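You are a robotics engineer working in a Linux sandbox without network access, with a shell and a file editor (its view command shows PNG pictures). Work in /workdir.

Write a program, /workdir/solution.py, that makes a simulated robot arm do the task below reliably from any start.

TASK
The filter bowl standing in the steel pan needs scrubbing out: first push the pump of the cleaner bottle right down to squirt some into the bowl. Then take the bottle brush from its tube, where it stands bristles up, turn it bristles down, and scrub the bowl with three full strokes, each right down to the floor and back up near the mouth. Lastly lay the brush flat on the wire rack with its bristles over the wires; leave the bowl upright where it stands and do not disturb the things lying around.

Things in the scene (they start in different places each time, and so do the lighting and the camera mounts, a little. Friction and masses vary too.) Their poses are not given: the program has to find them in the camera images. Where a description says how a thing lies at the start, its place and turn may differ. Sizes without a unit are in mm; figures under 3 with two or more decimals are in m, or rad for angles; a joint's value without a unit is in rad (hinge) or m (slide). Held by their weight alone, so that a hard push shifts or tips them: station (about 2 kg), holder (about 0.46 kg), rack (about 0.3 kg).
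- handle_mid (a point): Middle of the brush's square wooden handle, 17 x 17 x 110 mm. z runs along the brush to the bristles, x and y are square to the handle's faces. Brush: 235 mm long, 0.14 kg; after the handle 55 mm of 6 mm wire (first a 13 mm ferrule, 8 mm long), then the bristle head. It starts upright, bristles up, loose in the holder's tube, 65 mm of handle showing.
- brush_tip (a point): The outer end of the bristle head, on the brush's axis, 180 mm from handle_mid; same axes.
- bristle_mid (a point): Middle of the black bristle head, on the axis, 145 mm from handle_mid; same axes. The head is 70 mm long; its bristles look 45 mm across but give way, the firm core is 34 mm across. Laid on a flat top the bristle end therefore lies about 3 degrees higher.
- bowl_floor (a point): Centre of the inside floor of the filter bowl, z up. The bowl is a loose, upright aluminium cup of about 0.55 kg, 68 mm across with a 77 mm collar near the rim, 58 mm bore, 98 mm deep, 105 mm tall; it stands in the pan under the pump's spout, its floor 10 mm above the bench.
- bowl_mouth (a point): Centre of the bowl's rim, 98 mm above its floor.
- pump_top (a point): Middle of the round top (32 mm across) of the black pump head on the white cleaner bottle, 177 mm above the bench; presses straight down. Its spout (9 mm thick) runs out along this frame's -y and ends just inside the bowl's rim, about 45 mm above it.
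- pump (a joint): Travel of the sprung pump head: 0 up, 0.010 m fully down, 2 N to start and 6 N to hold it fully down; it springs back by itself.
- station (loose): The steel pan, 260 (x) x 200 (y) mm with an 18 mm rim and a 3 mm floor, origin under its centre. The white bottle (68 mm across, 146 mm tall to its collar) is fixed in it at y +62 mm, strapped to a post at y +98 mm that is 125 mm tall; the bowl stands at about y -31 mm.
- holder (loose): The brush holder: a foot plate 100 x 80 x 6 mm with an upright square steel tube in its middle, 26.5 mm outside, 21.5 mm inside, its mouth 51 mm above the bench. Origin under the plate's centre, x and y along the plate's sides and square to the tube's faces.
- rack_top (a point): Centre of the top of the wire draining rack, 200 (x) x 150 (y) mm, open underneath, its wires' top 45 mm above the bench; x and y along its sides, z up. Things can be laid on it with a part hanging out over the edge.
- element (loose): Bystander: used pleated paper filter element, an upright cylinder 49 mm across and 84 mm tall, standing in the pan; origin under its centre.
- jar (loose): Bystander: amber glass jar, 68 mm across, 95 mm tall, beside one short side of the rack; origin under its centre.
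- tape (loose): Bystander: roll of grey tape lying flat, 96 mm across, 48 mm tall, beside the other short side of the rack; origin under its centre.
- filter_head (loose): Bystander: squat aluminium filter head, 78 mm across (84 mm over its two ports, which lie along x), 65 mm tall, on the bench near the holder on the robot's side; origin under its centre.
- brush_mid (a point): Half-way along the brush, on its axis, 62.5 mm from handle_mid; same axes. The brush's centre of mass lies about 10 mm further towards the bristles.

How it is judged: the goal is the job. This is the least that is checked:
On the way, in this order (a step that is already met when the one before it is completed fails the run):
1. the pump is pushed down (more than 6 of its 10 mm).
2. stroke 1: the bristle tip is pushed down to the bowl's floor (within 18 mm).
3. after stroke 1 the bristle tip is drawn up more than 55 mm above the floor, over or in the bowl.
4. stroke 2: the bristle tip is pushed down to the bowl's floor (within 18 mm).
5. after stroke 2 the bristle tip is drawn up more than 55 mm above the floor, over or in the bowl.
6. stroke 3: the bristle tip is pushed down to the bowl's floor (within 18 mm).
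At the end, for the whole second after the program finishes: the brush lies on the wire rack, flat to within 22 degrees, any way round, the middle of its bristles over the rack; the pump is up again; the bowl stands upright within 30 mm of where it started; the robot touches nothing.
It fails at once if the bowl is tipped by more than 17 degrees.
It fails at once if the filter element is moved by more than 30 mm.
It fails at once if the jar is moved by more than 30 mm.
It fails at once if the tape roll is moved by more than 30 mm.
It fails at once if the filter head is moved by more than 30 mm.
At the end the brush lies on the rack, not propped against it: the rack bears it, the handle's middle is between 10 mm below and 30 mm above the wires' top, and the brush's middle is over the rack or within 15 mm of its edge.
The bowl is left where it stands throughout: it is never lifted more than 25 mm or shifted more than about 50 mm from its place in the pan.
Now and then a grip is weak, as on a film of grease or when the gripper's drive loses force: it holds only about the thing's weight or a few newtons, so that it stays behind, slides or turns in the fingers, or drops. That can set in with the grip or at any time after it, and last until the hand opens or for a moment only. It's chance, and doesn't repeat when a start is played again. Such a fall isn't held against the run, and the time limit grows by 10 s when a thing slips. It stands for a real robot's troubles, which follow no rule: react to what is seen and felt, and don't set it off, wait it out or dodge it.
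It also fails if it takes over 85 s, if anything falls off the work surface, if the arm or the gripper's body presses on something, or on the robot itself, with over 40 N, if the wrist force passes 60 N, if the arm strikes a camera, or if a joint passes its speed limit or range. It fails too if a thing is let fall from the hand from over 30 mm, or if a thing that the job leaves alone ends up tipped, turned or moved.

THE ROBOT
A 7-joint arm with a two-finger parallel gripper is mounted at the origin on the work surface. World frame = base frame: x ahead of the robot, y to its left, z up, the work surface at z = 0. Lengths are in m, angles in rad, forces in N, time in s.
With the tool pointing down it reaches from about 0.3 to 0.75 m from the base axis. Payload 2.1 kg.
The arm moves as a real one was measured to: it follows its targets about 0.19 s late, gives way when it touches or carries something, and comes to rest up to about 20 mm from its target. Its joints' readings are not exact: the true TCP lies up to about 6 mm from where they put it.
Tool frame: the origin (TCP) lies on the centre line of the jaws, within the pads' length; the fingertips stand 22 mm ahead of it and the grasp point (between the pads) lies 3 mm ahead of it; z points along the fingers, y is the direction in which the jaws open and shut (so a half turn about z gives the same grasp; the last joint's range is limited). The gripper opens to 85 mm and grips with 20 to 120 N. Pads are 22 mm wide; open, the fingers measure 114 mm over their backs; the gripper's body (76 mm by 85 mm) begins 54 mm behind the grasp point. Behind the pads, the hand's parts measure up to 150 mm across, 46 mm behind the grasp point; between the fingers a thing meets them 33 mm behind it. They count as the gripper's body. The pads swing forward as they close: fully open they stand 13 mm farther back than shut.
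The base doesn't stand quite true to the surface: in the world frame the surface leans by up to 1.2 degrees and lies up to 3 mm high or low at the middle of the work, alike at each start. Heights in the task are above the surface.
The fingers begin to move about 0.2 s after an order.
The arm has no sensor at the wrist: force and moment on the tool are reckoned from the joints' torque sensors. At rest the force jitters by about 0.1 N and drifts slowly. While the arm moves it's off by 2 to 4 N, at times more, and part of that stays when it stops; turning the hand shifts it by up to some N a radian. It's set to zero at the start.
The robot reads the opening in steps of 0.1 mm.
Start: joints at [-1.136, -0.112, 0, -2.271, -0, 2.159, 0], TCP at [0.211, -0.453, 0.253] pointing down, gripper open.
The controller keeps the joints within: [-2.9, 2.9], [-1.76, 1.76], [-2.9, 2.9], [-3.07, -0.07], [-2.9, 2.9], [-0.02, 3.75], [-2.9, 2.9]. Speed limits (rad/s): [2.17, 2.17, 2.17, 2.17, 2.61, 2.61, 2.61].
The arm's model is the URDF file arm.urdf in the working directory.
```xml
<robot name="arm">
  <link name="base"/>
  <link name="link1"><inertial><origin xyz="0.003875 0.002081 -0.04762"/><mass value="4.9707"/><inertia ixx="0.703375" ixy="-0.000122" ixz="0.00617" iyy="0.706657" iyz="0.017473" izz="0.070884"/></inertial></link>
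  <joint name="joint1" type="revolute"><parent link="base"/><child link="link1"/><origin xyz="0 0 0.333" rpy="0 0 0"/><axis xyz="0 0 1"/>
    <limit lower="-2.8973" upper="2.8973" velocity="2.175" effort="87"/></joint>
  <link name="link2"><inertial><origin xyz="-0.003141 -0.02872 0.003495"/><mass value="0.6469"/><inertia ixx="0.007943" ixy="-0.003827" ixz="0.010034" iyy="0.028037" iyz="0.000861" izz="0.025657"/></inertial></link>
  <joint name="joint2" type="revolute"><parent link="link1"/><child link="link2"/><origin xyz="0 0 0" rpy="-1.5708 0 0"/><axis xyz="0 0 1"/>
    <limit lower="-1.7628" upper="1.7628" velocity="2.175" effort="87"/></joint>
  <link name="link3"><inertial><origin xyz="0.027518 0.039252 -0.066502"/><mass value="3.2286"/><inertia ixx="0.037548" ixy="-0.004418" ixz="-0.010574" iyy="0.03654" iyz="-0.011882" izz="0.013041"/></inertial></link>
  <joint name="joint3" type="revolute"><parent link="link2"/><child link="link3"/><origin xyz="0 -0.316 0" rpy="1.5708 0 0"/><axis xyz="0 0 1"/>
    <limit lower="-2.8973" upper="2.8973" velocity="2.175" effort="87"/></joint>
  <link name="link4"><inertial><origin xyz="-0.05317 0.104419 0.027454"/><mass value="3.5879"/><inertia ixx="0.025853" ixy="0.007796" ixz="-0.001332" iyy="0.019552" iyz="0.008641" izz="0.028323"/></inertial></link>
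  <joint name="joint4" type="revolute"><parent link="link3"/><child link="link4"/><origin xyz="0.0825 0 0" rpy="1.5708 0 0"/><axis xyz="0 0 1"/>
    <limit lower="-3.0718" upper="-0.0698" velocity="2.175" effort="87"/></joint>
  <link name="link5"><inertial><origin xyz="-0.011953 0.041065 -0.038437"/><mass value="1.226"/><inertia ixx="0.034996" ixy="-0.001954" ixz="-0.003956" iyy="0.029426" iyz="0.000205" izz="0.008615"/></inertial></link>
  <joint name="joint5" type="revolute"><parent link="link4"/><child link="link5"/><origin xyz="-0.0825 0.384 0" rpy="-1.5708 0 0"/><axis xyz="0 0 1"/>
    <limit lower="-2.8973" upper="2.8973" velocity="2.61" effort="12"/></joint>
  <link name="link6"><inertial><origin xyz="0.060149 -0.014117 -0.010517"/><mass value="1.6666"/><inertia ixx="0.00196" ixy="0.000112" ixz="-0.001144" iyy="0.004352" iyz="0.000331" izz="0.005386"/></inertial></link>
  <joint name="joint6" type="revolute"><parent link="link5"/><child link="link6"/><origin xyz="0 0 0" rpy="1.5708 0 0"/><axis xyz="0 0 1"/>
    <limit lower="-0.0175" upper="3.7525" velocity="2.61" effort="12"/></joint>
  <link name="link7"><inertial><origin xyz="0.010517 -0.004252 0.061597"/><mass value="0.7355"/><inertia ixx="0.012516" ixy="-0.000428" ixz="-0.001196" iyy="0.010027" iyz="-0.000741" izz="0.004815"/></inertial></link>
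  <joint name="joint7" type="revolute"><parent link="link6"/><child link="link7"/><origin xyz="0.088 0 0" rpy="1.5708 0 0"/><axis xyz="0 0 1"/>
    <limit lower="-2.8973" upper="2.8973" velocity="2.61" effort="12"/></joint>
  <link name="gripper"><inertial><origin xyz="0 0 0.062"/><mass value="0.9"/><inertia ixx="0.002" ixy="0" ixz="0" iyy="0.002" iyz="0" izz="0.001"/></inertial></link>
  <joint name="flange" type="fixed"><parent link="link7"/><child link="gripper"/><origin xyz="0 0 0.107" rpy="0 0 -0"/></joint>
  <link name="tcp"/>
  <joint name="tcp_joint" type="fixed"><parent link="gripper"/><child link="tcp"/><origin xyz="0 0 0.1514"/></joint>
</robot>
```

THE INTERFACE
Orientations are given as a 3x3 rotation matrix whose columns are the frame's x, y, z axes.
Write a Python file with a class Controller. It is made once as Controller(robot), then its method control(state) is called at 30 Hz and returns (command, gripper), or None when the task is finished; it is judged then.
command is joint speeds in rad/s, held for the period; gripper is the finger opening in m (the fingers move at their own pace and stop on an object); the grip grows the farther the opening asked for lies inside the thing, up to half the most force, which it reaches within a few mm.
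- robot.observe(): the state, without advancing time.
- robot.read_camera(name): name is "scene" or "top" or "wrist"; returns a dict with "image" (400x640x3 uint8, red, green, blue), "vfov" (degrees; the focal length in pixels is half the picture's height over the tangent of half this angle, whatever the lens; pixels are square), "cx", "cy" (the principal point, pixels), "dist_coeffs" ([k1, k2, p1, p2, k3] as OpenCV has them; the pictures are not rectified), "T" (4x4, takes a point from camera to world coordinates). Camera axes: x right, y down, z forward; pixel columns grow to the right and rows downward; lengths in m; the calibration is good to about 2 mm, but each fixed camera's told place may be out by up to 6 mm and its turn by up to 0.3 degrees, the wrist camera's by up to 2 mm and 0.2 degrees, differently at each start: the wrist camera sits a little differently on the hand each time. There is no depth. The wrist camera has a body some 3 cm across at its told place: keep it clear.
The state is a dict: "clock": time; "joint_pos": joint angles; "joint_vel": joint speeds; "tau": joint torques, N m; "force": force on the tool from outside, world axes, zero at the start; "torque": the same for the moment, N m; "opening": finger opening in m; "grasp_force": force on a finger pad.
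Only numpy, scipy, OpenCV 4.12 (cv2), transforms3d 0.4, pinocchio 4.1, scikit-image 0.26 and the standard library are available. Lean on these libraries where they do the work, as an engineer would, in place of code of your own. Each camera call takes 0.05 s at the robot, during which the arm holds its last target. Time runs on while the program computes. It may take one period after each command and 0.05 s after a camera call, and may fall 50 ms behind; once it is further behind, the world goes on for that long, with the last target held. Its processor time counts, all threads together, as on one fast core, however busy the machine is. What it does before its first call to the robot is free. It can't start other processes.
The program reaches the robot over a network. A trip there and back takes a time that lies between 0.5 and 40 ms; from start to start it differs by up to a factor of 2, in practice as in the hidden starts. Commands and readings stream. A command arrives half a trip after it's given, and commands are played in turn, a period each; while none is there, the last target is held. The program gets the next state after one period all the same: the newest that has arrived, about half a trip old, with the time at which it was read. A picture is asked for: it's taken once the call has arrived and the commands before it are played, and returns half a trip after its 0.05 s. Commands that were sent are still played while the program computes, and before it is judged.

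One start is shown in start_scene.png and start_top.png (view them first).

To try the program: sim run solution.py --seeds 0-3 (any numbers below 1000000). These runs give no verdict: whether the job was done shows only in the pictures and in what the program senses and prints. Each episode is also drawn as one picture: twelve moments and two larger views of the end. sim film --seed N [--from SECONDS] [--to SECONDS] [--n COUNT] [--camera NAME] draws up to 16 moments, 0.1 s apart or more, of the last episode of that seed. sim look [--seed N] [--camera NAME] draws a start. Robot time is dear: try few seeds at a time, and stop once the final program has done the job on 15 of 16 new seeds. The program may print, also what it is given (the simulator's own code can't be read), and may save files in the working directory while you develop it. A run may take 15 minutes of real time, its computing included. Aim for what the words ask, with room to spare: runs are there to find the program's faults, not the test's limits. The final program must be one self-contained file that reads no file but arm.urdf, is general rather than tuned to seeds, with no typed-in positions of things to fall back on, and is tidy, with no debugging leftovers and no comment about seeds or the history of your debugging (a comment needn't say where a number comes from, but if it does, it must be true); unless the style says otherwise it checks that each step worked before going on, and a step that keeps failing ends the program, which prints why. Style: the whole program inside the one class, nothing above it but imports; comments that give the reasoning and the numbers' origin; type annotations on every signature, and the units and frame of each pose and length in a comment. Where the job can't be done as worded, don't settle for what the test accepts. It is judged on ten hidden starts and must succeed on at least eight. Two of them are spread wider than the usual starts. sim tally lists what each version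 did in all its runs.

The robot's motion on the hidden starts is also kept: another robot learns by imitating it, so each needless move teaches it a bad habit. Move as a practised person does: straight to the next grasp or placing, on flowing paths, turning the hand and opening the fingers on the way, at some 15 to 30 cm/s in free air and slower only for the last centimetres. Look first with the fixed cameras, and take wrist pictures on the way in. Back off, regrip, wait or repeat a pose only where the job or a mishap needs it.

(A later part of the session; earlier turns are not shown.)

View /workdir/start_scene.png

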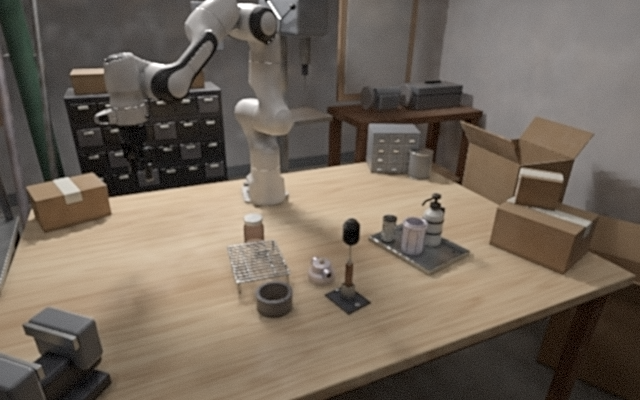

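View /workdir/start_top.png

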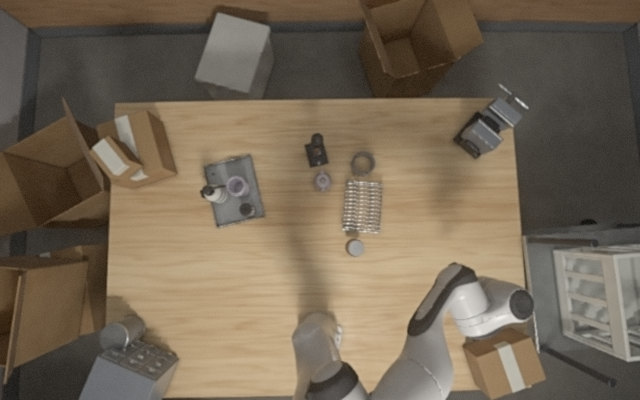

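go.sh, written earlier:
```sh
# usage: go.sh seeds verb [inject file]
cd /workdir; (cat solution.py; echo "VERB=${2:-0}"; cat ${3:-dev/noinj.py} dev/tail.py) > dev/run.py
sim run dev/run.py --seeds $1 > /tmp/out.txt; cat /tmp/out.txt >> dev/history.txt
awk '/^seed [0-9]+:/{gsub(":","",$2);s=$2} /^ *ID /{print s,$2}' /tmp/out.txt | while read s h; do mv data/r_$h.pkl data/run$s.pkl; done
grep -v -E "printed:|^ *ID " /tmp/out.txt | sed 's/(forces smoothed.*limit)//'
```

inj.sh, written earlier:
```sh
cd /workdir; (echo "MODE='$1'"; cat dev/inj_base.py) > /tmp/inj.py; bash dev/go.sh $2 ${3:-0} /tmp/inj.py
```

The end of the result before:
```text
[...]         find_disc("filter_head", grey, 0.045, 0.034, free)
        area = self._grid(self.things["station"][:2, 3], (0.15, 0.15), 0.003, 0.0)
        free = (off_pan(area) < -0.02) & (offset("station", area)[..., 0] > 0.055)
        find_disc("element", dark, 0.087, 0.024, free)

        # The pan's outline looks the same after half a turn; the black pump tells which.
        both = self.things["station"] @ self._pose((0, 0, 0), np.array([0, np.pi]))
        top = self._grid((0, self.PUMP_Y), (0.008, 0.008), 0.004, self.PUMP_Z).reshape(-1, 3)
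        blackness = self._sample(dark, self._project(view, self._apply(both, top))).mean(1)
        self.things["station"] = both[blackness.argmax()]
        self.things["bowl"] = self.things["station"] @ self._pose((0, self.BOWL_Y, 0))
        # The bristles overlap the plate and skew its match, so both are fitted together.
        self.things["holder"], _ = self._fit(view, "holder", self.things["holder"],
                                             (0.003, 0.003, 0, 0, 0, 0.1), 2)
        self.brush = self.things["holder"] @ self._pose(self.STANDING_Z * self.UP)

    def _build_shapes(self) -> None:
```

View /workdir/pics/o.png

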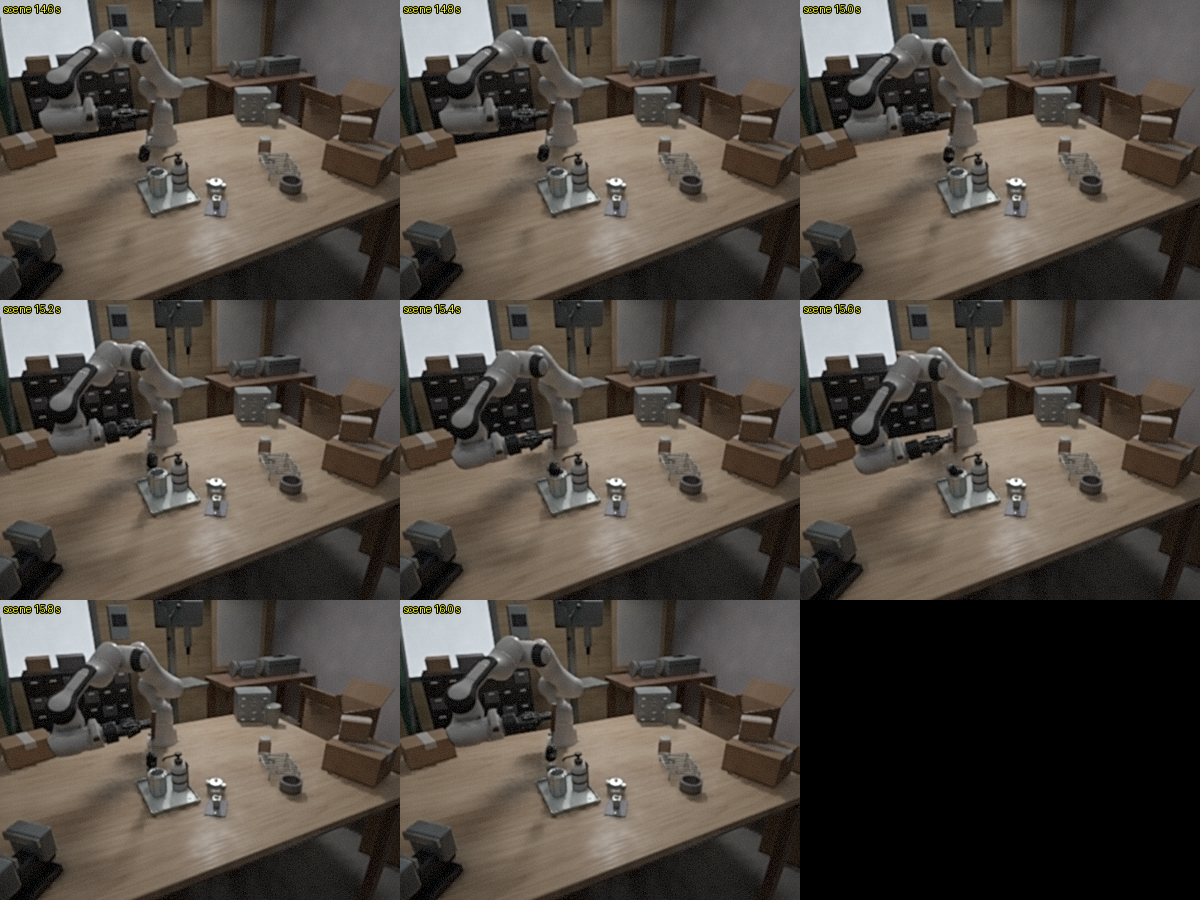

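```bash
cd /workdir && wc -l solution.py && sed -n 1,480p solution.py
```

```bash
cd /workdir && sed -n 480,930p solution.py
```

```bash
cd /workdir && sed -n 930,1400p solution.py
```

```bash
cd /workdir && cat dev/t8.py dev/t9.py dev/ed.py dev/go.sh dev/inj.sh dev/inj_base.py; ls dev
```

```text
1386 solution.py
import itertools
from typing import Callable, Generator, Iterator, Optional, Sequence

import cv2
import numpy as np
import pinocchio as pin
from numpy.typing import ArrayLike
from scipy.interpolate import BSpline, CubicSpline
from scipy.ndimage import gaussian_filter1d
from scipy.optimize import least_squares
from scipy.spatial import cKDTree
from scipy.spatial.transform import Rotation


class Controller:
    """Pump cleaner into the filter bowl, scrub the bowl, lay the brush on the rack.

    The handle is taken from the side with a nearly level hand, so that half a turn of
    the wrist brings the bristles down and one grip serves for the whole job. The wrist
    camera is kept on the bristles' side, where it sees how the brush sits in the fingers.

    Units are m, rad, s and N unless a comment says otherwise. A pose is a 4x4 matrix.
    Poses and points are in the bench frame unless a comment names another:
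      bench: the base frame, levelled so that the bench's top is z = 0;
      tool:  origin at the TCP, z along the fingers, y across the jaws, camera on -x;
      brush: origin at handle_mid, z to the bristles, y across the jaws that hold it.
    The steps of the job are generators that yield once per control period.
    """

    class GiveUp(Exception):
        """A step keeps failing or cannot be done: the program ends."""

    class Mislaid(Exception):
        """The brush is neither in the hand nor where it was thought to be."""

    PERIOD = 1 / 30  # s
    UP = np.array([0.0, 0.0, 1.0])

    # The bench's top in the base frame: z = a + b x + c y (m).
    BENCH_PLANE = (-0.003, 0.010, -0.005)

    # Sizes from the task (m). Heights are above the bench.
    PUMP_Y, PUMP_Z, PUMP_TRAVEL = 0.062, 0.177, 0.010  # y in the station's frame
    BOWL_Y, FLOOR_Z, RIM_Z = -0.031, 0.010, 0.108      # y in the station's frame
    TUBE_Z, STANDING_Z, RACK_Z = 0.051, 0.061, 0.045   # mouth, handle_mid in it, wires
    BUTT, BALANCE, HEAD, TIP = -0.055, 0.0725, 0.145, 0.180  # z in the brush frame
    FINGERTIP = 0.022                                        # z in the tool frame

    # The handle is held 10 mm ahead of the TCP (m, tool z): it lies wholly on the pads,
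    # yet the fingertips stand out too little to meet the spout or the rack.
    GRIP_DEPTH = 0.010
    JAWS_OPEN, HANDLE_WIDTH = 0.050, 0.017  # m; leaves 16 mm on each side of the handle
    JAWS_EMPTY = 0.0015                     # m; squeezing the wire they still read 3 mm
    STROKE = 0.085                          # m above the floor: 13 mm under the mouth
    OVERSHOOT = 0.012  # m aimed past floor and wires: the height's error plus the arm's give

    # Between flat pads the brush can only slide in their plane and turn about their
    # normal: its play along and about its own axes (m, rad) from one look to the next.
    PLAY_IN_HAND = (0.003, 0.001, 0.004, 0.005, 0.025, 0.0)

    # Joint ranges for planning (rad): about 0.15 inside the true ones; the elbow never
    # straightens and joint 6 never folds the camera against the forearm.
    Q_MIN = np.array([-2.7, -1.6, -2.7, -2.92, -2.74, 0.72, -2.74])
    Q_MAX = np.array([2.7, 1.6, 2.7, -0.65, 2.74, 3.58, 2.74])
    JOINT_SPEED = np.array([0.8, 0.8, 0.8, 0.9, 1.2, 1.2, 1.4])  # rad/s, <= 54 % of limit
    FREE_SPEED = 0.28                                            # m/s at the TCP

    # The arm acts as springs and dampers at the joints and at the flange (three linear,
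    # three angular), with dry friction. SI values, fitted to a logged free motion.
    JOINT_SPRING = np.array([40.0, 30, 50, 25, 35, 25, 10])
    JOINT_DAMPER = np.array([5.1, 6.8, 4.8, 5.4, 3.4, 2.1, 0.9])
    FLANGE_SPRING = np.repeat([350.0, 14.5], 3)
    FLANGE_DAMPER = np.repeat([31.0, 2.0], 3)
    FRICTION = np.array([0.75, 1.1, 0.95, 0.88, 0.7, 0.78, 0.4])
    IMBALANCE = np.array([-0.15, -0.8, -0.15, 0.3, 0.15, -0.3, 0.15])
    ROTOR_INERTIA = np.array([0.13, 0.13, 0.13, 0.06, 0.05, 0.04, 0.03])
    DELAY = 0.11  # s from a reading until the answer to it acts

    # What marks the inside of an outline, as weights on the channels of _picture.
    DARK, GREY, RED = (-1.0, 0.0, 0.0), (0.0, -2.0, 0.0), (0.0, 0.0, 4.0)
    SHINY = (0.0, 0.0, 0.0)  # bare metal may be lighter or darker: any step counts

    # ------------------------------------------------------------------ interface

    def __init__(self, robot: object) -> None:
        cv2.setNumThreads(1)
        self.robot = robot
        self.rng = np.random.default_rng(0)
        height, slope_x, slope_y = self.BENCH_PLANE
        self.base = np.linalg.inv(self._pose((0, 0, height), 0, -slope_x, slope_y))
        self.model = pin.buildModelFromUrdf("arm.urdf")
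        self.model.jointPlacements[1] = pin.SE3(self.base) * self.model.jointPlacements[1]
        self.data = self.model.createData()
        self.tcp_id = self.model.getFrameId("tcp")
        self.flange_id = self.model.getFrameId("gripper")
        self._build_postures()
        self._build_shapes()

        self.things: dict[str, np.ndarray] = {}  # poses, origin on the bench under each
        self.first_views: list[dict] = []        # the fixed cameras' first pictures
        self.brush = np.eye(4)                   # its pose while it is not held
        self.held: Optional[np.ndarray] = None   # its pose in the tool frame while held
        self.in_bowl = np.eye(4)                 # its pose at the bottom of a stroke
        self.mount = np.eye(4)                   # the wrist camera's pose in the tool frame
        self.in_tube = True
        self.in_view = True       # the last look made out the held brush
        self.has_slipped = False  # it has moved in the fingers since they closed
        self.strokes = 0

        self.state = robot.observe()
        self.home = self.state["joint_pos"].copy()
        self.target = self.home.copy()  # the arm's own target: the sum of our commands
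        self.bias = np.zeros(7)         # N m, integral part of the servo
        self.lead = 0.0                 # s by which the next command runs ahead
        self.grip = self.state["opening"]
        self._start(np.array([self.home, self.home]))
        self.job = self._job()

    def control(self, state: dict) -> Optional[tuple[np.ndarray, float]]:
        """Advance the job by one period; return joint speeds and the finger opening."""
        self._take_state(state)
        try:
            next(self.job)
        except StopIteration:
            return None
        except self.GiveUp as reason:
            print(f"Stopped: {reason}.")
            return None
        return self._servo(), self.grip

    # ------------------------------------------------------------------ the job

    def _job(self) -> Iterator[None]:
        """The whole task. Without a mishap the loop runs once."""
        self._survey()
        pump = self._pump_pose()
        at_pump = self._reach(pump, np.r_[np.arctan2(pump[1, 3], pump[0, 3]), self.home[1:]])
        grasp = self._choose_grasp(at_pump)
        yield from self._press_pump(at_pump)
        for _ in range(5):
            try:
                yield from self._pick(*grasp)
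                if self.strokes < 3:
                    yield from self._scrub()
                yield from self._lay()
            except self.Mislaid as reason:
                print(f"Looking for the brush: {reason}.")
                yield from self._search()
            if self.strokes == 3 and self._on_rack():
                print("Done: pumped, scrubbed three strokes, brush on the rack.")
                return
            grasp = self._choose_grasp(self._reference())
        raise self.GiveUp("the brush was taken five times without finishing the job")

    def _pump_pose(self) -> np.ndarray:
        """TCP pose with the shut fingertips just on the pump's top, pointing down."""
        station = self.things["station"]
        top = self._apply(station, (0, self.PUMP_Y, self.PUMP_Z))
        bearing = np.arctan2(top[1], top[0])
        # The wrist turns only so far that the fingers do not hide the bowl.
        turn = np.clip(0, *self._yaw(self._pose(top, -bearing) @ station) + np.array([0, 1.0]))
        # Near the end of its reach the hand leans outwards and presses with a tip's edge.
        lean = np.clip(4 * (np.hypot(*top[:2]) - 0.72), 0, 0.6)
        return (self._pose(top + 0.011 * np.sin(lean) * self.UP, bearing, -lean)
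                @ self._pose(self.FINGERTIP * self.UP, np.clip(turn, -1.5, 1.5), 0, np.pi))

    def _press_pump(self, posture: np.ndarray) -> Iterator[None]:
        """Measure pan and bowl on the way in, then push the pump against its stop."""
        self.grip = 0.0
        # The arm gives way, so the path aims 20 mm past the stop and the force ends it.
        depth = self.PUMP_TRAVEL + 0.020
        for attempt in range(3):
            end = self._shift(self._reach(self._pump_pose(), posture), -depth * self.UP)
            way_in = self._line(end, (depth + 0.045) * self.UP)[::-1]
            self._move(self._route(0.04 if attempt else 0.0, way_in), creep=depth)
            yield from self._follow_to_look(depth + 0.085)
            if not self._measure_station():
                yield from self._go(self._shift(end, (depth + 0.10) * self.UP))
                if not self._measure_station():
                    raise self.GiveUp("the wrist camera cannot make out pan and bowl")
            top = self._pump_pose()
            self._bend(self._pose(-depth * self.UP) @ top)
            # 11 N is the 6 N that holds the pump down plus the force reading's error.
            pushed = yield from self._feel(within=depth + 0.012, force=11.0)
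            travel = top[2, 3] - self._tcp()[2, 3]
            if pushed is not None and abs(travel - self.PUMP_TRAVEL) < 0.007:
                return
            print(f"The pump's stop was not felt ({travel * 1000:.0f} mm down).")
        raise self.GiveUp("the pump could not be pushed down")

    def _pick(self, posture: np.ndarray, held: np.ndarray) -> Iterator[None]:
        """From near `posture`, close on the handle so the brush sits at `held` (tool frame)."""
        planned = self._tcp(posture) @ held

        def aim() -> np.ndarray:
            """TCP pose for the brush as last seen, from the planned side."""
            return self._spun_like(self.brush, planned) @ np.linalg.inv(held)

        way_in = self._line(self._reach(aim(), posture), self._standoff(aim()))[::-1]
        self._move(self._route(0.03, way_in), creep=0.0)
        yield from self._wait(0.4)  # off the pump before the fingers part
        self.grip = self.JAWS_OPEN
        seen = False
        for distance in (0.11, 0.055) if self.in_tube else (0.14, 0.07, 0.025):
            yield from self._follow_to_look(distance)
            seen |= self._measure_brush()
            self._bend(aim())
        if not seen:
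            raise self.Mislaid("it is not in front of the hand")
        yield from self._follow(until=0.005)  # the fingers start 0.2 s late
        yield from self._close()
        self.held, self.in_view = held, True

    def _close(self) -> Iterator[None]:
        """Shut the fingers and wait until they have stopped on something."""
        self.grip = 0.0
        yield from self._wait(0.3)
        for _ in range(30):
            before = self.state["opening"]
            yield from self._wait(0.06)
            if abs(self.state["opening"] - before) < 0.0005:
                break
        if self.state["opening"] < self.JAWS_EMPTY:
            raise self.Mislaid("the fingers closed on nothing")
        self.has_slipped = False

    def _draw_out(self) -> Generator[None, None, bool]:
        """Follow the path out of the tube; if the brush stays behind, grip it anew."""
        grasp = self._reference()
        start = self._tcp(grasp)[2, 3]
        while self._tcp()[2, 3] < start + 0.045:
            # Pads that slide off the handle close on the 13 mm ferrule or on the wire.
            if self.state["opening"] < self.HANDLE_WIDTH - 0.003:
                print("The brush stayed behind in the tube: gripping it again.")
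                yield from self._brake()
                self._move(np.linspace(self._reference(), grasp, 8), creep=0.0)
                yield from self._feel(within=1.0, force=5.0)
                # The pads can slide 60 mm at most, up to the head. Any higher, and the
                # brush stands on the tube's mouth, where it must not be let go.
                if self._tcp()[2, 3] > start + 0.066:
                    self.in_tube = False
                    self._find_in_hand()
                    return False
                self.grip = 0.035
                yield from self._wait(0.4)
                yield from self._go(grasp)
                yield from self._close()
                return False
            yield from self._step()
        self.in_tube = False
        return True

    def _carry(self, choose: Callable[[], Optional[tuple[np.ndarray, np.ndarray]]],
               descent: float) -> Generator[None, None, Optional[np.ndarray]]:
        """Carry the brush to where its straight `descent` (m) begins, watching the grip.

        `choose` gives the brush's goal pose and the joints for it. The path is left
        running towards OVERSHOOT below that goal, which is returned; None means
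        that there is no room for the hand as it holds the brush.
        """
        past = self.OVERSHOOT
        for _ in range(8):
            choice = choose()
            if choice is None:
                return None
            goal, posture = choice
            end = self._shift(posture, -past * self.UP)
            way_in = self._line(end, (descent + past) * self.UP)[::-1]
            self._move(self._route(self._lift_needed(), way_in), creep=past + 0.004)
            if self.in_tube and not (yield from self._draw_out()):
                continue
            last = descent + past + 0.03
            for distance in np.linspace(self._remaining(), last, 4)[1:]:
                yield from self._follow_to_look(distance)
                if not self._sits_still():
                    yield from self._brake()
                    self._find_in_hand()
                    break
                self._bend(self._pose(-past * self.UP) @ goal @ np.linalg.inv(self.held))
            else:
                return goal
        raise self.GiveUp("the brush keeps slipping in the fingers")

    def _lift_needed(self) -> float:
        """Straight rise (m) that takes the held brush out of the tube or the bowl."""
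        if self.in_tube:
            return self.TUBE_Z - (self.STANDING_Z + self.BUTT) + 0.012
        tip = self._tip()
        if np.linalg.norm(tip[:2] - self.things["bowl"][:2, 3]) < 0.04:
            return max(self.RIM_Z + 0.015 - tip[2], 0.0)
        return 0.04 if tip[2] < self.RIM_Z else 0.0

    def _scrub(self) -> Iterator[None]:
        """Turn the brush over and make the strokes that are still due.

        If the grip leaves the hand no room at the bowl, they stay due: the brush goes to
        the rack and is taken from there with a better grip.
        """
        for _ in range(5):
            goal = yield from self._carry(self._choose_scrub, self.RIM_Z - self.FLOOR_Z + 0.02)
            if goal is None or (yield from self._stroke(goal)):
                return
        raise self.GiveUp("the brush does not get down to the bowl's floor")

    def _stroke(self, goal: np.ndarray) -> Generator[None, None, bool]:
        """Stroke up and down over the brush's `goal`; False means it must be put in anew."""
        def head_for(height: float, creep: Optional[float] = None) -> None:
            """Start moving the tip to `height` (m) above the floor."""
            tool = self._pose(height * self.UP) @ goal @ np.linalg.inv(self.held)
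            self._move(self._straight(self._reference(), tool), speed=0.2, creep=creep)

        floor = self._apply(goal, self.TIP * self.UP)[2]
        sliding = False
        for _ in range(7):
            push = yield from self._feel(within=self.RIM_Z + self.OVERSHOOT, force=4.5)
            height = self._tip()[2] - floor
            if height > 0.010 and sliding:
                # It has slid out by that much and is gripped firmly again.
                self.held = self.held @ self._pose(height * self.UP)
            elif height > 0.010:
                print(f"The brush caught {height * 1000:.0f} mm above the bowl's floor.")
                # Rim and spout push the round head towards the free side.
                if push is not None:
                    self.things["bowl"][:2, 3] += 0.005 * push[:2] / max(np.hypot(*push[:2]), 1)
                return False
            elif self.has_slipped:
                # A fresh grip: the floor bears the brush while the fingers part briefly.
                head_for(0.0)
                yield from self._follow()
                self.grip = self.HANDLE_WIDTH + 0.010
                yield from self._wait(0.2)
                yield from self._close()
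            if self.strokes == 2:
                self.strokes = 3  # its way up is the start of the way to the rack
                return True
            head_for(self.STROKE)
            yield from self._follow(until=0.002)
            expected = self.held
            sliding = not self._sits_still()
            if sliding:
                self._find_in_hand()
                if abs((np.linalg.inv(expected) @ self.held)[0] @ (0, 0, self.TIP, 1)) > 0.008:
                    return False  # it has turned, so the hand needs another pose
                self.held = expected  # the floor will push a loose brush back
            else:
                self.strokes += 1
            past = 0.0 if sliding else self.OVERSHOOT
            head_for(-past, creep=past)
        return False

    def _lay(self) -> Iterator[None]:
        """Lower the brush until the rack bears it, let go, rise and see where it lies."""
        for _ in range(3):
            goal = yield from self._carry(self._choose_lay, 0.035)
            if goal is None:
                raise self.GiveUp("there is no room to lay the brush on the rack")
            yield from self._feel(within=self.OVERSHOOT + 0.025, force=4.0)
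            if not self._sits_still():
                self._find_in_hand()
            self.brush = self._tcp() @ self.held
            ends = self._apply(self.brush, np.outer((self.BUTT, self.HEAD), self.UP))
            if ends[:, 2].max() < self.RACK_Z + 0.032:  # at most 15 mm above its rest
                break
        else:
            raise self.GiveUp("the brush does not come down flat on the rack")
        self.held = None
        self.grip = self.JAWS_OPEN
        yield from self._wait(0.3)
        self._move(self._line(self._reference(), -0.08 * self._tcp()[:3, 2]))
        yield from self._follow()
        if not self._measure_brush():
            raise self.Mislaid("it is not where it was laid")

    def _on_rack(self) -> bool:
        """Whether the loose brush lies flat, its balance point and head over the wires."""
        local = np.linalg.inv(self.things["rack"]) @ self.brush
        points = self._apply(local, np.outer((self.BALANCE, self.HEAD), self.UP))
        return bool((np.abs(points[:, :2]) < (0.095, 0.07)).all()
                    and abs(local[2, 2]) < 0.25 and abs(local[2, 3] - self.RACK_Z - 0.01) < 0.018)

    def _search(self) -> Iterator[None]:
        """Find a brush that got away; move the arm only if it may be hiding it."""
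        self.held = None
        self.grip = self.JAWS_OPEN
        yield from self._brake()
        for attempt in range(2):
            before = None
            for _ in range(3):  # two looks must agree, or it is still tumbling
                yield from self._wait(0.2)
                found = self._find_brush()
                if found is not None and before is not None \
                        and np.abs(found - before)[:3, 3].max() < 0.015:
                    self.brush = found
                    self.in_tube = found[2, 2] > 0.99
                    return
                before = found
            if attempt == 0:
                self._move(self._route(0.03, self.home[None]))
                yield from self._follow()
        raise self.GiveUp("the brush is nowhere to be seen")

    # ------------------------------------------------------------------ choosing poses

    def _hold(self, along: float, lean: float) -> np.ndarray:
        """Brush pose in the tool frame, gripped `along` (m) from handle_mid.

        With a positive `lean` (rad) the fingers point partly towards the bristles.
        """
        return (self._pose(self.GRIP_DEPTH * self.UP, 0, lean - np.pi / 2)
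                @ self._pose(-along * self.UP))

    def _standoff(self, tool: np.ndarray) -> np.ndarray:
        """Offset (m) from grasp poses to where their straight approach begins."""
        return -0.04 * tool[..., :3, 2] + 0.015 * self.UP

    def _choose_grasp(self, start: np.ndarray) -> tuple[np.ndarray, np.ndarray]:
        """Joints and hold for the grasp with least travel and most room, bowl included."""
        # The 17 mm handle can turn 18 degrees in the 21.5 mm tube; 10 may be used.
        skews = np.radians([0, -10, 10] * 4)
        turns = np.repeat(np.arange(4) * np.pi / 2, 3) + skews
        brush, axis = self.brush, self.brush[:3, 2]
        # Tiers of (along, lean) for _hold, in m and degrees; a later tier is a fallback.
        if self.in_tube:
            brush = self._spun_like(brush, self.things["holder"])
            # At 39 mm from handle_mid the pads end 5 mm under the handle's top. A hand
            # that points down here points up at the bowl, so it has to be nearly level.
            tiers = [itertools.product((0.039,), (2, -3, -8, -13, -18)),
                     itertools.product((0.034,), (-25, -35))]
        elif abs(axis[2]) < 0.8:
            # Lying, with a face on top. It is planned for 6 mm higher than it is, since
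            # the pads may graze what it lies on.
            brush = self._pose(brush[:3, 3] + 0.006 * self.UP, np.arctan2(axis[1], axis[0]),
                               np.arccos(axis[2]))
            turns = skews = np.radians([0, -20, 20])
            tiers = [itertools.product((0.035, 0.005, -0.025), (0, 15, 30))]
        else:  # standing on its head
            tiers = [itertools.product((0.01, -0.02), (0, 12))]
        best, choice = np.inf, None
        for tier in tiers:
            for along, lean in tier:
                held = self._hold(along, np.radians(lean))
                tools = brush @ self._pose((0, 0, 0), turns) @ np.linalg.inv(held)
                shifts = (self._standoff(tools), 0.06 * self.UP)
                joints, index, cost = self._options(tools, shifts, self.JAWS_OPEN)
                if not len(joints):
                    continue
                cost += self._travel(start, joints) + 3 * np.abs(skews[index]) - 10 * along
                if self.strokes < 3:
                    _, onward, extra = self._scrub_options(held)
                    # 15 s stands for the detour of regripping on the rack.
                    cost += (self._travel(joints[:, None], onward) + extra).min(1, initial=15)
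                if cost.min() < best:
                    best, choice = cost.min(), (joints[cost.argmin()], held)
            if best < 15:
                break
        if choice is None:
            raise self.GiveUp("the hand has no room to grip the brush")
        return choice

    def _scrub_options(self, held: np.ndarray) -> tuple[np.ndarray, np.ndarray, np.ndarray]:
        """Brush poses with the tip on the bowl's floor, their joints and their costs."""
        # The spout overhangs the bore by 6 mm, so the free middle lies 3 mm away from it.
        # Wrist pictures of the bowl from the level hand put it a steady 5 mm nearer in x
        # than those from above, through the errors of the joints' readings and the camera.
        head = (self.things["bowl"][:3, 3] - 0.003 * self.things["station"][:3, 1]
                + (-0.005, 0, self.FLOOR_Z + self.TIP - self.HEAD))
        heading, tilt = np.radians(list(itertools.product(range(-40, 150, 10), (0, 4)))).T
        goals = (self._pose(head, self._yaw(self.things["station"]) + heading, tilt, np.pi)
                 @ self._pose(-self.HEAD * self.UP))
        joints, index, cost = self._options(
            goals @ np.linalg.inv(held), (0.015 * self.UP, 0.13 * self.UP), self.HANDLE_WIDTH)
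        # Tilt narrows the bore; a twisted forearm has to be unwound again for the rack.
        return goals[index], joints, cost + 8 * tilt[index] + 0.5 * np.abs(joints[:, 4])

    def _choose_scrub(self) -> Optional[tuple[np.ndarray, np.ndarray]]:
        """Brush pose and joints for the bottom of a stroke, with the present grip."""
        choice = self._nearest(*self._scrub_options(self.held))
        if choice is not None:
            self.in_bowl = choice[0]
        return choice
```

```text
        return choice

    def _choose_lay(self) -> Optional[tuple[np.ndarray, np.ndarray]]:
        """Brush pose and joints for laying it across the wires, balanced on the middle."""
        rack = self.things["rack"]
        headings = np.radians(np.add.outer((0, 180), (0, -20, 20, -35, 35)).ravel())
        slope = np.radians(3)  # it rests on the handle's end and on the thicker head
        height = self.RACK_Z + self.HANDLE_WIDTH / 2 + (self.BALANCE - self.BUTT) * slope
        goals = (self._pose(rack[:3, 3] + height * self.UP, self._yaw(rack) + headings,
                            np.pi / 2 - slope) @ self._pose(-self.BALANCE * self.UP))
        joints, index, cost = self._options(goals @ np.linalg.inv(self.held), (0.06 * self.UP,),
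                                            self.JAWS_OPEN, self.held, ("rack",))
        return self._nearest(goals[index], joints, cost)

    def _nearest(self, goals: np.ndarray, joints: np.ndarray,
                 cost: np.ndarray) -> Optional[tuple[np.ndarray, np.ndarray]]:
        """The cheapest goal and its joints, counting the way there; None if there is none."""
        if not len(joints):
            return None
        best = np.argmin(cost + self._travel(self._reference(), joints))
        return goals[best], joints[best]

    def _travel(self, start: np.ndarray, end: np.ndarray) -> np.ndarray:
        """Cost (s) of a move: the slowest joint's time, and all that swings the arm."""
        times = np.abs(end - start) / self.JOINT_SPEED
        return 0.4 * times.max(-1) + 0.3 * times[..., :6].sum(-1)

    def _options(self, tools: np.ndarray, shifts: Sequence[np.ndarray], opening: float,
                 held: Optional[np.ndarray] = None,
                 ignore: Sequence[str] = ()) -> tuple[np.ndarray, np.ndarray, np.ndarray]:
        """Postures that reach TCP poses, and those poses shifted (m), with room to spare.

        Returns joints, the index of each one's pose, and a cost (s) for being cramped.
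        """
        ignore = (*ignore, "brush")
        joints, index = self._similar_postures(tools)
        joints, good = self._solve(tools[index], joints)
        room = np.full(len(joints), np.inf)
        for shift in (np.zeros(3), *shifts):
            joints, index, room = joints[good], index[good], room[good]
            if not len(joints):
                return joints, index, room
            moved, good = self._solve((self._pose(shift) @ tools)[index], joints)
            room = np.minimum(room, self._room(moved, opening, held, ignore).min(1))
            good &= (room > 0.010) & (np.abs(moved - joints).max(1) < 0.7)
        slack = np.minimum(joints - self.Q_MIN, self.Q_MAX - joints)
        cost = (4 * np.maximum(1.5 - room / 0.02, 0) ** 2         # under 30 mm of room
                + 4 * np.maximum(0.25 - slack.min(1), 0)          # a joint near its end
                + 2 * np.maximum(joints[:, 3] + 1.2, 0)           # elbow nearly straight
                + 0.5 * joints[:, 2] ** 2                         # elbow swung out
                + np.abs(moved - joints).sum(1))                  # much motion to rise
        return joints[good], index[good], cost[good]

    # ------------------------------------------------------------------ room and routes

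    def _spheres(self, joints: np.ndarray, opening: float,
                 held: Optional[np.ndarray] = None) -> tuple[np.ndarray, np.ndarray]:
        """Centres (N, S, 3) and radii (S) of spheres round forearm, hand and held brush.

        The first six are the pads. The outline was checked against the fixed cameras.
        """
        half = 500 * opening
        # Rows: frame (links 4, 5, 6, tool), centre in that frame and radius, in mm.
        finger = [(-5, half + 3, 16, 7), (5, half + 3, 16, 7), (0, half + 4, -2, 13),
                  (0, half + 14, -28, 20), (0, 45 + half / 2.5, -45, 18), (0, 48, -70, 18)]
        rows = [(3, x, side * y, z, r) for x, y, z, r in finger for side in (1, -1)]
        rows += [(3, 0, 0, -85, 44), (3, 0, 0, -120, 43), (3, 0, 0, -160, 47),
                 (3, 0, 0, -190, 47), (3, 35, 35, -172, 30), (3, 42, 64, -172, 20),
                 (3, 64, 42, -172, 20), (3, -76, -9, -121, 24),  # the last is the camera
                 (2, 88, -30, 0, 48), (2, 88, 5, 0, 50), (2, 88, 42, 0, 52),
                 (2, 45, 10, 0, 54), (2, 0, 0, -5, 54), (1, 0, 40, 0, 56), (1, 0, 80, 0, 56),
                 (1, 0, 85, -60, 42), (1, 0, 70, -110, 40), (1, 0, 20, -170, 60),
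                 (1, 0, 0, -230, 62), (0, -80, 80, 0, 65), (0, 0, 0, 40, 75), (0, 0, 0, -50, 75)]
        table = np.array(rows) / (1, 1000, 1000, 1000, 1000)
        if held is not None:
            centres, radii = self._brush_spheres(held)
            table = np.r_[table, np.c_[np.full(len(radii), 3), centres, radii]]
        frames = self._frames(joints)[:, table[:, 0].astype(int)]
        centres = np.einsum("nsij,sj->nsi", frames[..., :3, :3], table[:, 1:4])
        return centres + frames[..., :3, 3], table[:, 4]

    def _brush_spheres(self, pose: np.ndarray) -> tuple[np.ndarray, np.ndarray]:
        """Centres and radii (m) of spheres along a brush, in the frame `pose` is given in."""
        along = np.array([-46, -23, 0, 23, 46, 70, 95, 128, 145, 162]) / 1000
        radii = np.array([12, 12, 12, 12, 12, 7, 7, 21, 22, 20]) / 1000
        return self._apply(pose, np.outer(along, self.UP)), radii

    def _obstacles(self, ignore: Sequence[str]) -> np.ndarray:
        """Upright rounded boxes, rows of x, y, yaw, half x, half y, radius, bottom, top."""
        # Rows: thing, y in its frame, then the last five columns, all in mm. The sizes are
        # the task's, but for the spout's, which were triangulated from wrist pictures.
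        solids = [("station", 0, 130, 100, 0, 0, 3), ("station", 62, 0, 0, 35, 0, 140),
                  ("station", 98, 15, 4, 0, 0, 125), ("station", 62, 0, 0, 17, 0, 177),
                  ("station", 29, 0, 32, 5, 153, 176), ("station", 99, 130, 1, 0, 0, 18),
                  ("station", -99, 130, 1, 0, 0, 18), ("bowl", 0, 0, 0, 39, 0, 108),
                  ("element", 0, 0, 0, 25, 0, 87), ("holder", 0, 50, 40, 0, 0, 6),
                  ("holder", 0, 14, 14, 0, 0, 51), ("filter_head", 0, 0, 0, 43, 0, 56),
                  ("filter_head", 0, 0, 0, 14, 0, 65), ("rack", 0, 100, 75, 0, 0, 45),
                  ("jar", 0, 0, 0, 35, 0, 95), ("tape", 0, 0, 0, 48, 0, 48)]
        rows = [(0, 0, 0, 2, 2, 0, -1, 0), (0, 0, 0, 0, 0, 0.11, 0, 0.42)]  # bench, own base
        for name, y, *sizes in solids:
            if name not in ignore:
                pose = self.things[name]
                rows.append((*(pose[:2, 3] + pose[:2, 1] * y / 1000), self._yaw(pose),
                             *np.divide(sizes, 1000)))
        if self.held is None and "brush" not in ignore:
            rows += [(x, y, 0, 0, 0, r, z - r, z + r)
                     for (x, y, z), r in zip(*self._brush_spheres(self.brush))]
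        return np.array(rows, np.float32)

    @staticmethod
    def _beside(solids: np.ndarray, points: np.ndarray) -> np.ndarray:
        """Level distance (m) from each obstacle to a two-dimensional array of points."""
        x, y, yaw, half_x, half_y, radius = solids.T[:6, :, None, None]
        dx, dy = points[..., 0].astype(np.float32) - x, points[..., 1].astype(np.float32) - y
        u = np.abs(np.cos(yaw) * dx + np.sin(yaw) * dy) - half_x
        v = np.abs(np.cos(yaw) * dy - np.sin(yaw) * dx) - half_y
        return np.sqrt(np.maximum(u, 0) ** 2 + np.maximum(v, 0) ** 2) - radius

    def _room(self, joints: np.ndarray, opening: float, held: Optional[np.ndarray],
              ignore: Sequence[str] = ()) -> np.ndarray:
        """Distance (m) from each sphere to the nearest obstacle, shape (N, S)."""
        centres, radii = self._spheres(joints, opening, held)
        solids = self._obstacles(ignore)
        bottom, top = solids.T[6:, :, None, None]
        height = centres[..., 2].astype(np.float32)
        beside, over = self._beside(solids, centres), np.maximum(height - top, bottom - height)
        outside = np.sqrt(np.maximum(beside, 0) ** 2 + np.maximum(over, 0) ** 2)
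        room = (outside + np.minimum(np.maximum(beside, over), 0)).min(0) - radii
        room[:, :6] += 0.012  # the pads have to work close, and the wrist camera guides them
        return room

    def _route(self, lift: float, way_in: np.ndarray) -> np.ndarray:
        """Joint path: straight up by `lift` (m), one smooth arc, then along `way_in`.

        The arc is a B-spline in joint space. Its three inner knots are optimised for a
        short, round way of the TCP, little joint motion and room from the obstacles.
        """
        way_out = self._line(self._reference(), lift * self.UP)
        ends = np.array([way_out[-1], self._run_on(way_out), self._run_on(way_in[::-1]), way_in[0]])
        basis = BSpline(np.r_[0, 0, 0, np.linspace(0, 1, 5), 1, 1, 1], np.eye(7), 3)
        weights = basis(np.linspace(0, 1, 30))
        opening = self.JAWS_OPEN if self.held is None else self.HANDLE_WIDTH
        # 25 mm of room all round, tapering to what the two ends themselves have.
        first, last = self._room(ends[[0, 3]], opening, self.held)
        taper = np.linspace(0, 0.08, 30)[:, None]
        wanted = np.minimum(np.minimum(first + taper, last + taper[::-1]), 0.025)

        def arc(inner: np.ndarray) -> np.ndarray:
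            """The arc's postures for the given inner knots."""
            return weights @ np.r_[ends[:2], inner.reshape(3, 7), ends[2:]]

        def terms(joints: np.ndarray) -> np.ndarray:
            """Per posture: TCP, joints (1 rad counts as 0.15 m) and lack of room, in m."""
            lack = np.maximum(wanted - self._room(joints, opening, self.held), 0)
            return np.c_[self._frames(joints)[:, 3, :3, 3], 0.15 * joints,
                         np.linalg.norm(lack, axis=1)]

        def costs(table: np.ndarray) -> np.ndarray:
            """Residuals for length, bends and lack of room; linear, so it serves slopes too."""
            parts = (np.diff(table[:, :10], 1, 0), 4 * np.diff(table[:, :10], 2, 0),
                     8 * table[:, 10:])
            return np.concatenate([part.reshape(-1, *table.shape[2:]) for part in parts])

        def slopes(inner: np.ndarray) -> np.ndarray:
            """The residuals' Jacobian, from one difference per joint over the whole arc."""
            joints = arc(inner)
            change = np.stack([terms(joints + step) for step in 1e-3 * np.eye(7)], -1)
            change = (change - terms(joints)[..., None]) / 1e-3
            return costs(np.einsum("ntj,nk->ntkj", change, weights[:, 2:5]).reshape(30, 11, 21))

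        # Start from the best of a few ways: straight, raised, or drawn towards the base.
        inner = np.linspace(ends[1], ends[2], 5)[1:4]
        tools = self._frames(inner)[:, 3]
        tools[:, :3, 3] = np.linspace(*self._frames(ends[1:3])[:, 3, :3, 3], 5)[1:4]
        shifts = [rise * self.UP - share * tools[:, :3, 3] * (1, 1, 0)
                  for rise in (0, 0.1, 0.22) for share in (0, 0.25)]
        starts = [self._solve(self._pose(shift) @ tools, inner, turn_weight=0.01)[0].ravel()
                  for shift in shifts]
        for start in sorted(starts, key=lambda x: np.linalg.norm(costs(terms(arc(x))))):
            best = least_squares(lambda x: costs(terms(arc(x))), start, slopes,
                                 np.tile((self.Q_MIN, self.Q_MAX), 3), ftol=0.01, max_nfev=20).x
            if (wanted - self._room(arc(best), opening, self.held)).max() < 0.012:
                knots = np.r_[ends[:2], best.reshape(3, 7), ends[2:]]
                return np.r_[way_out[:-1], basis(np.linspace(0, 1, 100)) @ knots, way_in[1:]]
        raise self.GiveUp("there is no free way for the arm")

    def _run_on(self, path: np.ndarray) -> np.ndarray:
        """Joints 35 mm beyond a straight path's end, so that an arc joins it smoothly."""
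        length = self._distances(path[-2:])[-1]
        step = (path[-1] - path[-2]) * 0.035 / length if length > 0.002 else 0.0
        return np.clip(path[-1] + step, self.Q_MIN, self.Q_MAX)

    def _line(self, joints: np.ndarray, shift: np.ndarray) -> np.ndarray:
        """Joint path that moves the TCP straight by `shift` (m) without turning it."""
        return self._straight(joints, self._pose(shift) @ self._tcp(joints))

    def _straight(self, joints: np.ndarray, goal: np.ndarray) -> np.ndarray:
        """Joint path that moves the TCP straight to a nearby pose, in steps under 5 mm."""
        start = self._tcp(joints)
        count = 2 + int(np.linalg.norm(goal[:3, 3] - start[:3, 3]) / 0.005)
        rough = np.linspace(joints, self._reach(goal, joints), count)
        tools = self._frames(rough)[:, 3]
        tools[:, :3, 3] = np.linspace(start[:3, 3], goal[:3, 3], count)
        return self._solve(tools, rough)[0]

    # ------------------------------------------------------------------ moving

    def _move(self, path: np.ndarray, speed: float = FREE_SPEED,
              creep: Optional[float] = None) -> None:
        """Start along a joint path; with `creep` (m), slow to 4 cm/s for that last part."""
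        path = path[np.r_[True, np.abs(np.diff(path, axis=0)).max(1) > 1e-5]]
        if len(path) < 2:
            return
        run = self._distances(path)
        limit = np.minimum(speed, 0.10 + 3 * run)
        if creep is not None:
            limit = np.minimum(limit, 0.04 + 3 * np.maximum(run[-1] - run - creep, 0))
        spans = np.maximum(np.diff(run) / limit[1:],
                           (np.abs(np.diff(path, axis=0)) / self.JOINT_SPEED).max(1))
        # Bends in joint space are taken at 2 rad/s^2, and so is the slowing before them.
        steps = np.linalg.norm(np.diff(path, axis=0), axis=1)
        turning = np.linalg.norm(np.diff(np.diff(path, axis=0) / steps[:, None], axis=0), axis=1)
        pace = np.minimum((steps / spans) ** 2, 2 * steps / np.maximum(np.r_[0, turning], 1e-6))
        along = np.cumsum(steps)
        pace = np.maximum(pace + 4 * np.abs(along[:, None] - along), 1e-3).min(1)
        times = np.r_[0, np.cumsum(steps / np.sqrt(pace))]
        # A Gaussian of 0.09 s over time turns the steps in speed into gentle ramps.
        ticks = np.arange(-7, times[-1] / self.PERIOD + 8) * self.PERIOD
        samples = np.stack([np.interp(ticks, times, joint) for joint in path.T], 1)
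        self._start(gaussian_filter1d(samples, 2.7, axis=0, mode="nearest", radius=7))

    def _start(self, samples: np.ndarray) -> None:
        """Make joint samples, one a period, the reference from now on."""
        self.state = self.robot.observe()  # planning may have taken a while
        self.elapsed = 0.0
        self._set_reference(samples)

    def _set_reference(self, samples: np.ndarray) -> None:
        """Store the reference as a spline over time, with the TCP's way (m) along it."""
        self.spline = CubicSpline(np.arange(len(samples)) * self.PERIOD, samples,
                                  bc_type="clamped")
        self.run = self._distances(samples)

    def _bend(self, goal: np.ndarray) -> None:
        """Blend the running motion over to a corrected final TCP pose, within 0.5 s."""
        samples = self.spline(self.spline.x)
        change = self._reach(goal, samples[-1]) - samples[-1]
        begin = min(self.elapsed + self.DELAY, self.spline.x[-2])
        share = np.clip((self.spline.x - begin) / min(0.5, self.spline.x[-1] - begin), 0, 1)
        self._set_reference(samples + np.outer(share ** 2 * (3 - 2 * share), change))

    def _reference(self, ahead: float = 0.0, order: int = 0) -> np.ndarray:
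        """The joints' reference, or its derivative of that order, `ahead` (s) of now."""
        time = self.elapsed + ahead
        if order and time >= self.spline.x[-1]:
            return np.zeros(7)
        return self.spline(min(time, self.spline.x[-1]), order)

    def _remaining(self) -> float:
        """The way (m) that the TCP's reference has still to go."""
        return self.run[-1] - np.interp(self.elapsed, self.spline.x, self.run)

    def _check_hold(self) -> None:
        """Notice when the fingers have shut further than even the 6 mm wire allows."""
        if self.held is not None and self.state["opening"] < self.JAWS_EMPTY:
            raise self.Mislaid("it slid out of the fingers")

    def _step(self) -> Iterator[None]:
        """Let one period of a motion pass, making sure that nothing has gone wrong."""
        yield
        self._check_hold()
        if np.linalg.norm((self._tcp() - self._tcp(self._reference()))[:3, 3]) > 0.035:
            raise self.GiveUp("something holds the arm back")

    def _follow(self, until: float = -1.0) -> Iterator[None]:
        """Go on to the motion's end, or until only `until` (m) of it is left."""
        while self.elapsed < self.spline.x[-1] and self._remaining() > until:
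            yield from self._step()

    def _follow_to_look(self, until: float) -> Iterator[None]:
        """Go on until `until` (m) is left, and get ready to take a picture in motion.

        A camera call holds the arm's target for about 0.06 s. Sending half of that
        stretch beforehand keeps the motion even.
        """
        yield from self._follow(until)
        self.lead = 0.03
        yield
        self.lead = 0.0

    def _go(self, joints: np.ndarray) -> Iterator[None]:
        """Move to a nearby posture."""
        self._move(np.linspace(self._reference(), joints, 12))
        yield from self._follow()

    def _feel(self, within: float, force: float) -> Generator[None, None, Optional[np.ndarray]]:
        """Go on; in the last `within` (m) stop at an upward `force` and return the push."""
        # The reading shifts by some 10 N as the hand turns, so it is zeroed on the spot.
        readings = [self.state["force"]]
        while self._remaining() > within or self.elapsed < 0.3:
            yield from self._step()
            readings.append(self.state["force"])
        zero = np.median(readings[-5:], axis=0)
        while self.elapsed < self.spline.x[-1] + 0.1:
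            yield from self._step()
            readings.append(self.state["force"])
            push = np.mean(readings[-2:], axis=0) - zero
            if push[2] > force:
                self._start(np.array([self._reference()] * 2))
                return push
        return None

    def _brake(self) -> Iterator[None]:
        """Come to rest on the path, slowing evenly over 0.4 s."""
        pace = np.minimum(np.linspace(1.25, 0, 16), 1)  # the first 0.1 s is already sent
        ahead = np.r_[0, np.cumsum(pace)] * self.PERIOD
        self._start(np.array([self._reference(time) for time in ahead]))
        yield from self._wait(0.45)

    def _wait(self, seconds: float) -> Iterator[None]:
        """Let time pass; a running motion goes on."""
        end = self.state["clock"] + seconds
        while self.state["clock"] < end:
            yield

    def _take_state(self, state: dict) -> None:
        """Adopt a reading. The reference runs on by the clock, but never leaps over 0.12 s."""
        self.elapsed += min(state["clock"] - self.state["clock"], 0.12)
        self.state = state

    def _servo(self) -> np.ndarray:
        """Joint speeds that put the soft arm's target where it pulls the arm along the path."""
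        joints = self.state["joint_pos"]
        error = self._reference() - joints
        ahead, speed, accel = (self._reference(self.DELAY + self.lead, order) for order in range(3))
        jac = pin.computeFrameJacobian(self.model, self.data, joints, self.flange_id,
                                       pin.LOCAL_WORLD_ALIGNED)
        spring = np.diag(self.JOINT_SPRING) + jac.T * self.FLANGE_SPRING @ jac
        damper = np.diag(self.JOINT_DAMPER) + jac.T * self.FLANGE_DAMPER @ jac
        mass = pin.crba(self.model, self.data, joints) + np.diag(self.ROTOR_INERTIA)
        self.bias = np.clip(self.bias + self.KI * self.PERIOD * spring @ error,
                            -1.6 * self.FRICTION, 1.6 * self.FRICTION)
        torque = (mass @ accel + damper @ speed + self.IMBALANCE + self.bias
                  + self.KF * self.FRICTION * np.tanh((speed + self.KE * error) / 0.02))
        if self.held is not None:  # the brush weighs 1.4 N
            flange = self.data.oMf[self.flange_id].translation.copy()
            lever = self._apply(self._tcp() @ self.held, self.BALANCE * self.UP) - flange
            torque += 1.4 * jac.T @ np.r_[self.UP, np.cross(lever, self.UP)]
        goal = (ahead + np.linalg.solve(spring, torque) + self.KP * error
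                + self.KD * (self._reference(order=1) - self.state["joint_vel"]))
        goal = np.clip(goal, self.model.lowerPositionLimit + 0.02,
                       self.model.upperPositionLimit - 0.02)
        limit = 0.9 * self.model.velocityLimit
        command = np.clip((goal - self.target) / self.PERIOD, -limit, limit)
        self.target += command * self.PERIOD
        return command

    KP, KD, KI, KE, KF = 0.5, 0.0, 1.5, 1.5, 0.9

    # ------------------------------------------------------------------ seeing

    def _picture(self, name: str) -> dict:
        """Take a picture and add what the fits need.

        Its channels are brightness, log red/blue and log red/green. Shadows hardly
        change the two ratios; steel is low in the first, the handle high in the second.
        """
        view = dict(self.robot.read_camera(name))
        self._take_state(self.robot.observe())
        logs = cv2.LUT(view["image"], np.log(np.arange(256, dtype=np.float32) + 8))
        view["channels"] = cv2.transform(logs, np.array([[0.0, 0, 0], [1, 0, -1], [1, -1, 0]]))
        view["channels"][..., 0] = cv2.cvtColor(view["image"], cv2.COLOR_RGB2GRAY) / 70 + 0.1
        view["T"] = self.base @ view["T"]
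        view["focal"] = len(logs) / 2 / np.tan(np.radians(view["vfov"]) / 2)  # pixels
        view["arm"] = self._spheres(self.state["joint_pos"][None], self.state["opening"])
        return view

    @staticmethod
    def _project(view: dict, points: np.ndarray) -> np.ndarray:
        """Pixels of points; OpenCV's lens model, without projectPoints' costly Jacobian."""
        local = (points - view["T"][:3, 3]) @ view["T"][:3, :3]
        depth = np.maximum(local[..., 2], 0.01)
        x, y = np.clip(local[..., 0] / depth, -2, 2), np.clip(local[..., 1] / depth, -2, 2)
        k1, k2, p1, p2, k3 = view["dist_coeffs"]
        r2 = x * x + y * y
        gain = 1 + r2 * (k1 + r2 * (k2 + r2 * k3)) + 2 * (p1 * y + p2 * x)
        return np.stack([(x * gain + p2 * r2) * view["focal"] + view["cx"],
                         (y * gain + p1 * r2) * view["focal"] + view["cy"]], -1)

    @staticmethod
    def _sample(image: np.ndarray, pixels: np.ndarray) -> np.ndarray:
        """Image values at a two-dimensional array of pixels."""
        return cv2.remap(image, pixels.astype(np.float32), None, cv2.INTER_LINEAR,
                         borderMode=cv2.BORDER_REPLICATE)

    def _visible(self, view: dict, points: np.ndarray) -> np.ndarray:
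        """Which points (N, 3) are in the picture and not behind the arm."""
        eye = view["T"][:3, 3]
        centres, radii = view["arm"][0][0] - eye, view["arm"][1]
        ranges = np.linalg.norm(points - eye, axis=1, keepdims=True)
        along = (points - eye) / ranges @ centres.T
        hidden = ((along > radii) & (along < ranges + radii)
                  & ((centres ** 2).sum(1) - along ** 2 < radii ** 2))
        pixels = self._project(view, points)
        inside = (pixels > 3) & (pixels < np.array(view["image"].shape[1::-1]) - 4)
        return inside.all(1) & ~hidden.any(1)

    def _against_wood(self, view: dict) -> tuple[np.ndarray, np.ndarray, np.ndarray]:
        """Maps of how much darker, greyer and redder than the bench a fixed view is."""
        grid = self._grid((0.52, 0), (0.22, 0.5), 0.02, 0.0)  # the arm's working area
        wood = np.median(self._sample(view["channels"], self._project(view, grid)), axis=(0, 1))
        light, warmth, red = cv2.split(view["channels"])
        maps = cv2.merge([np.log(wood[0] / light), np.clip(1 - warmth / wood[1], -0.1, 1),
                          red - wood[2]])
        for centre, radius in zip(view["arm"][0][0], view["arm"][1]):  # blank out the arm
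            size = radius * view["focal"] / ((centre - view["T"][:3, 3]) @ view["T"][:3, 2])
            cv2.circle(maps, self._project(view, centre).astype(int), int(size) + 3, 0, -1)
        return cv2.split(maps)

    @staticmethod
    def _grid(centre: ArrayLike, half: ArrayLike, step: float, height: float) -> np.ndarray:
        """Level grid of points (m), `half` each way in x and y round a centre."""
        x, y = (c + step * np.arange(-round(h / step), round(h / step) + 1)
                for c, h in zip(centre, half))
        return np.stack(np.broadcast_arrays(x[:, None], y, height), -1)

    def _match(self, view: dict, feature: np.ndarray, height: float, half: ArrayLike,
               area: np.ndarray, allowed: ArrayLike, yaws: Optional[np.ndarray] = None,
               bore: float = -1.0) -> tuple[float, np.ndarray]:
        """Contrast and pose of the best match for a level outline at `height` (m).

        With `yaws` it is a rectangle of half sizes `half`, else a disc of that radius
        with a hole of radius `bore`. It is sought on the `allowed` points of grid `area`.
        """
        step, band = area[1, 0, 0] - area[0, 0, 0], 0.014
        margin = np.ceil((np.linalg.norm(half) + band) / step) * step
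        low, high = area[0, 0, :2], area[-1, -1, :2]
        wide = self._grid((low + high) / 2, (high - low) / 2 + margin, step, height)
        plan = self._sample(feature, self._project(view, wide))
        patch = self._grid((0, 0), (margin, margin), step, 0.0)
        best, pose = -np.inf, np.eye(4)
        for yaw in (0.0,) if yaws is None else yaws:
            if yaws is None:
                radius = np.linalg.norm(patch, axis=-1)
                outside = np.maximum(radius - half, bore - radius)
            else:
                turned = patch @ self._pose((0, 0, 0), yaw)[:3, :2]
                outside = (np.abs(turned) - half).max(-1)
            # The inside, mostly its border, is compared with a band round it.
            inner = np.clip(0.5 - outside / step, 0, 1)
```

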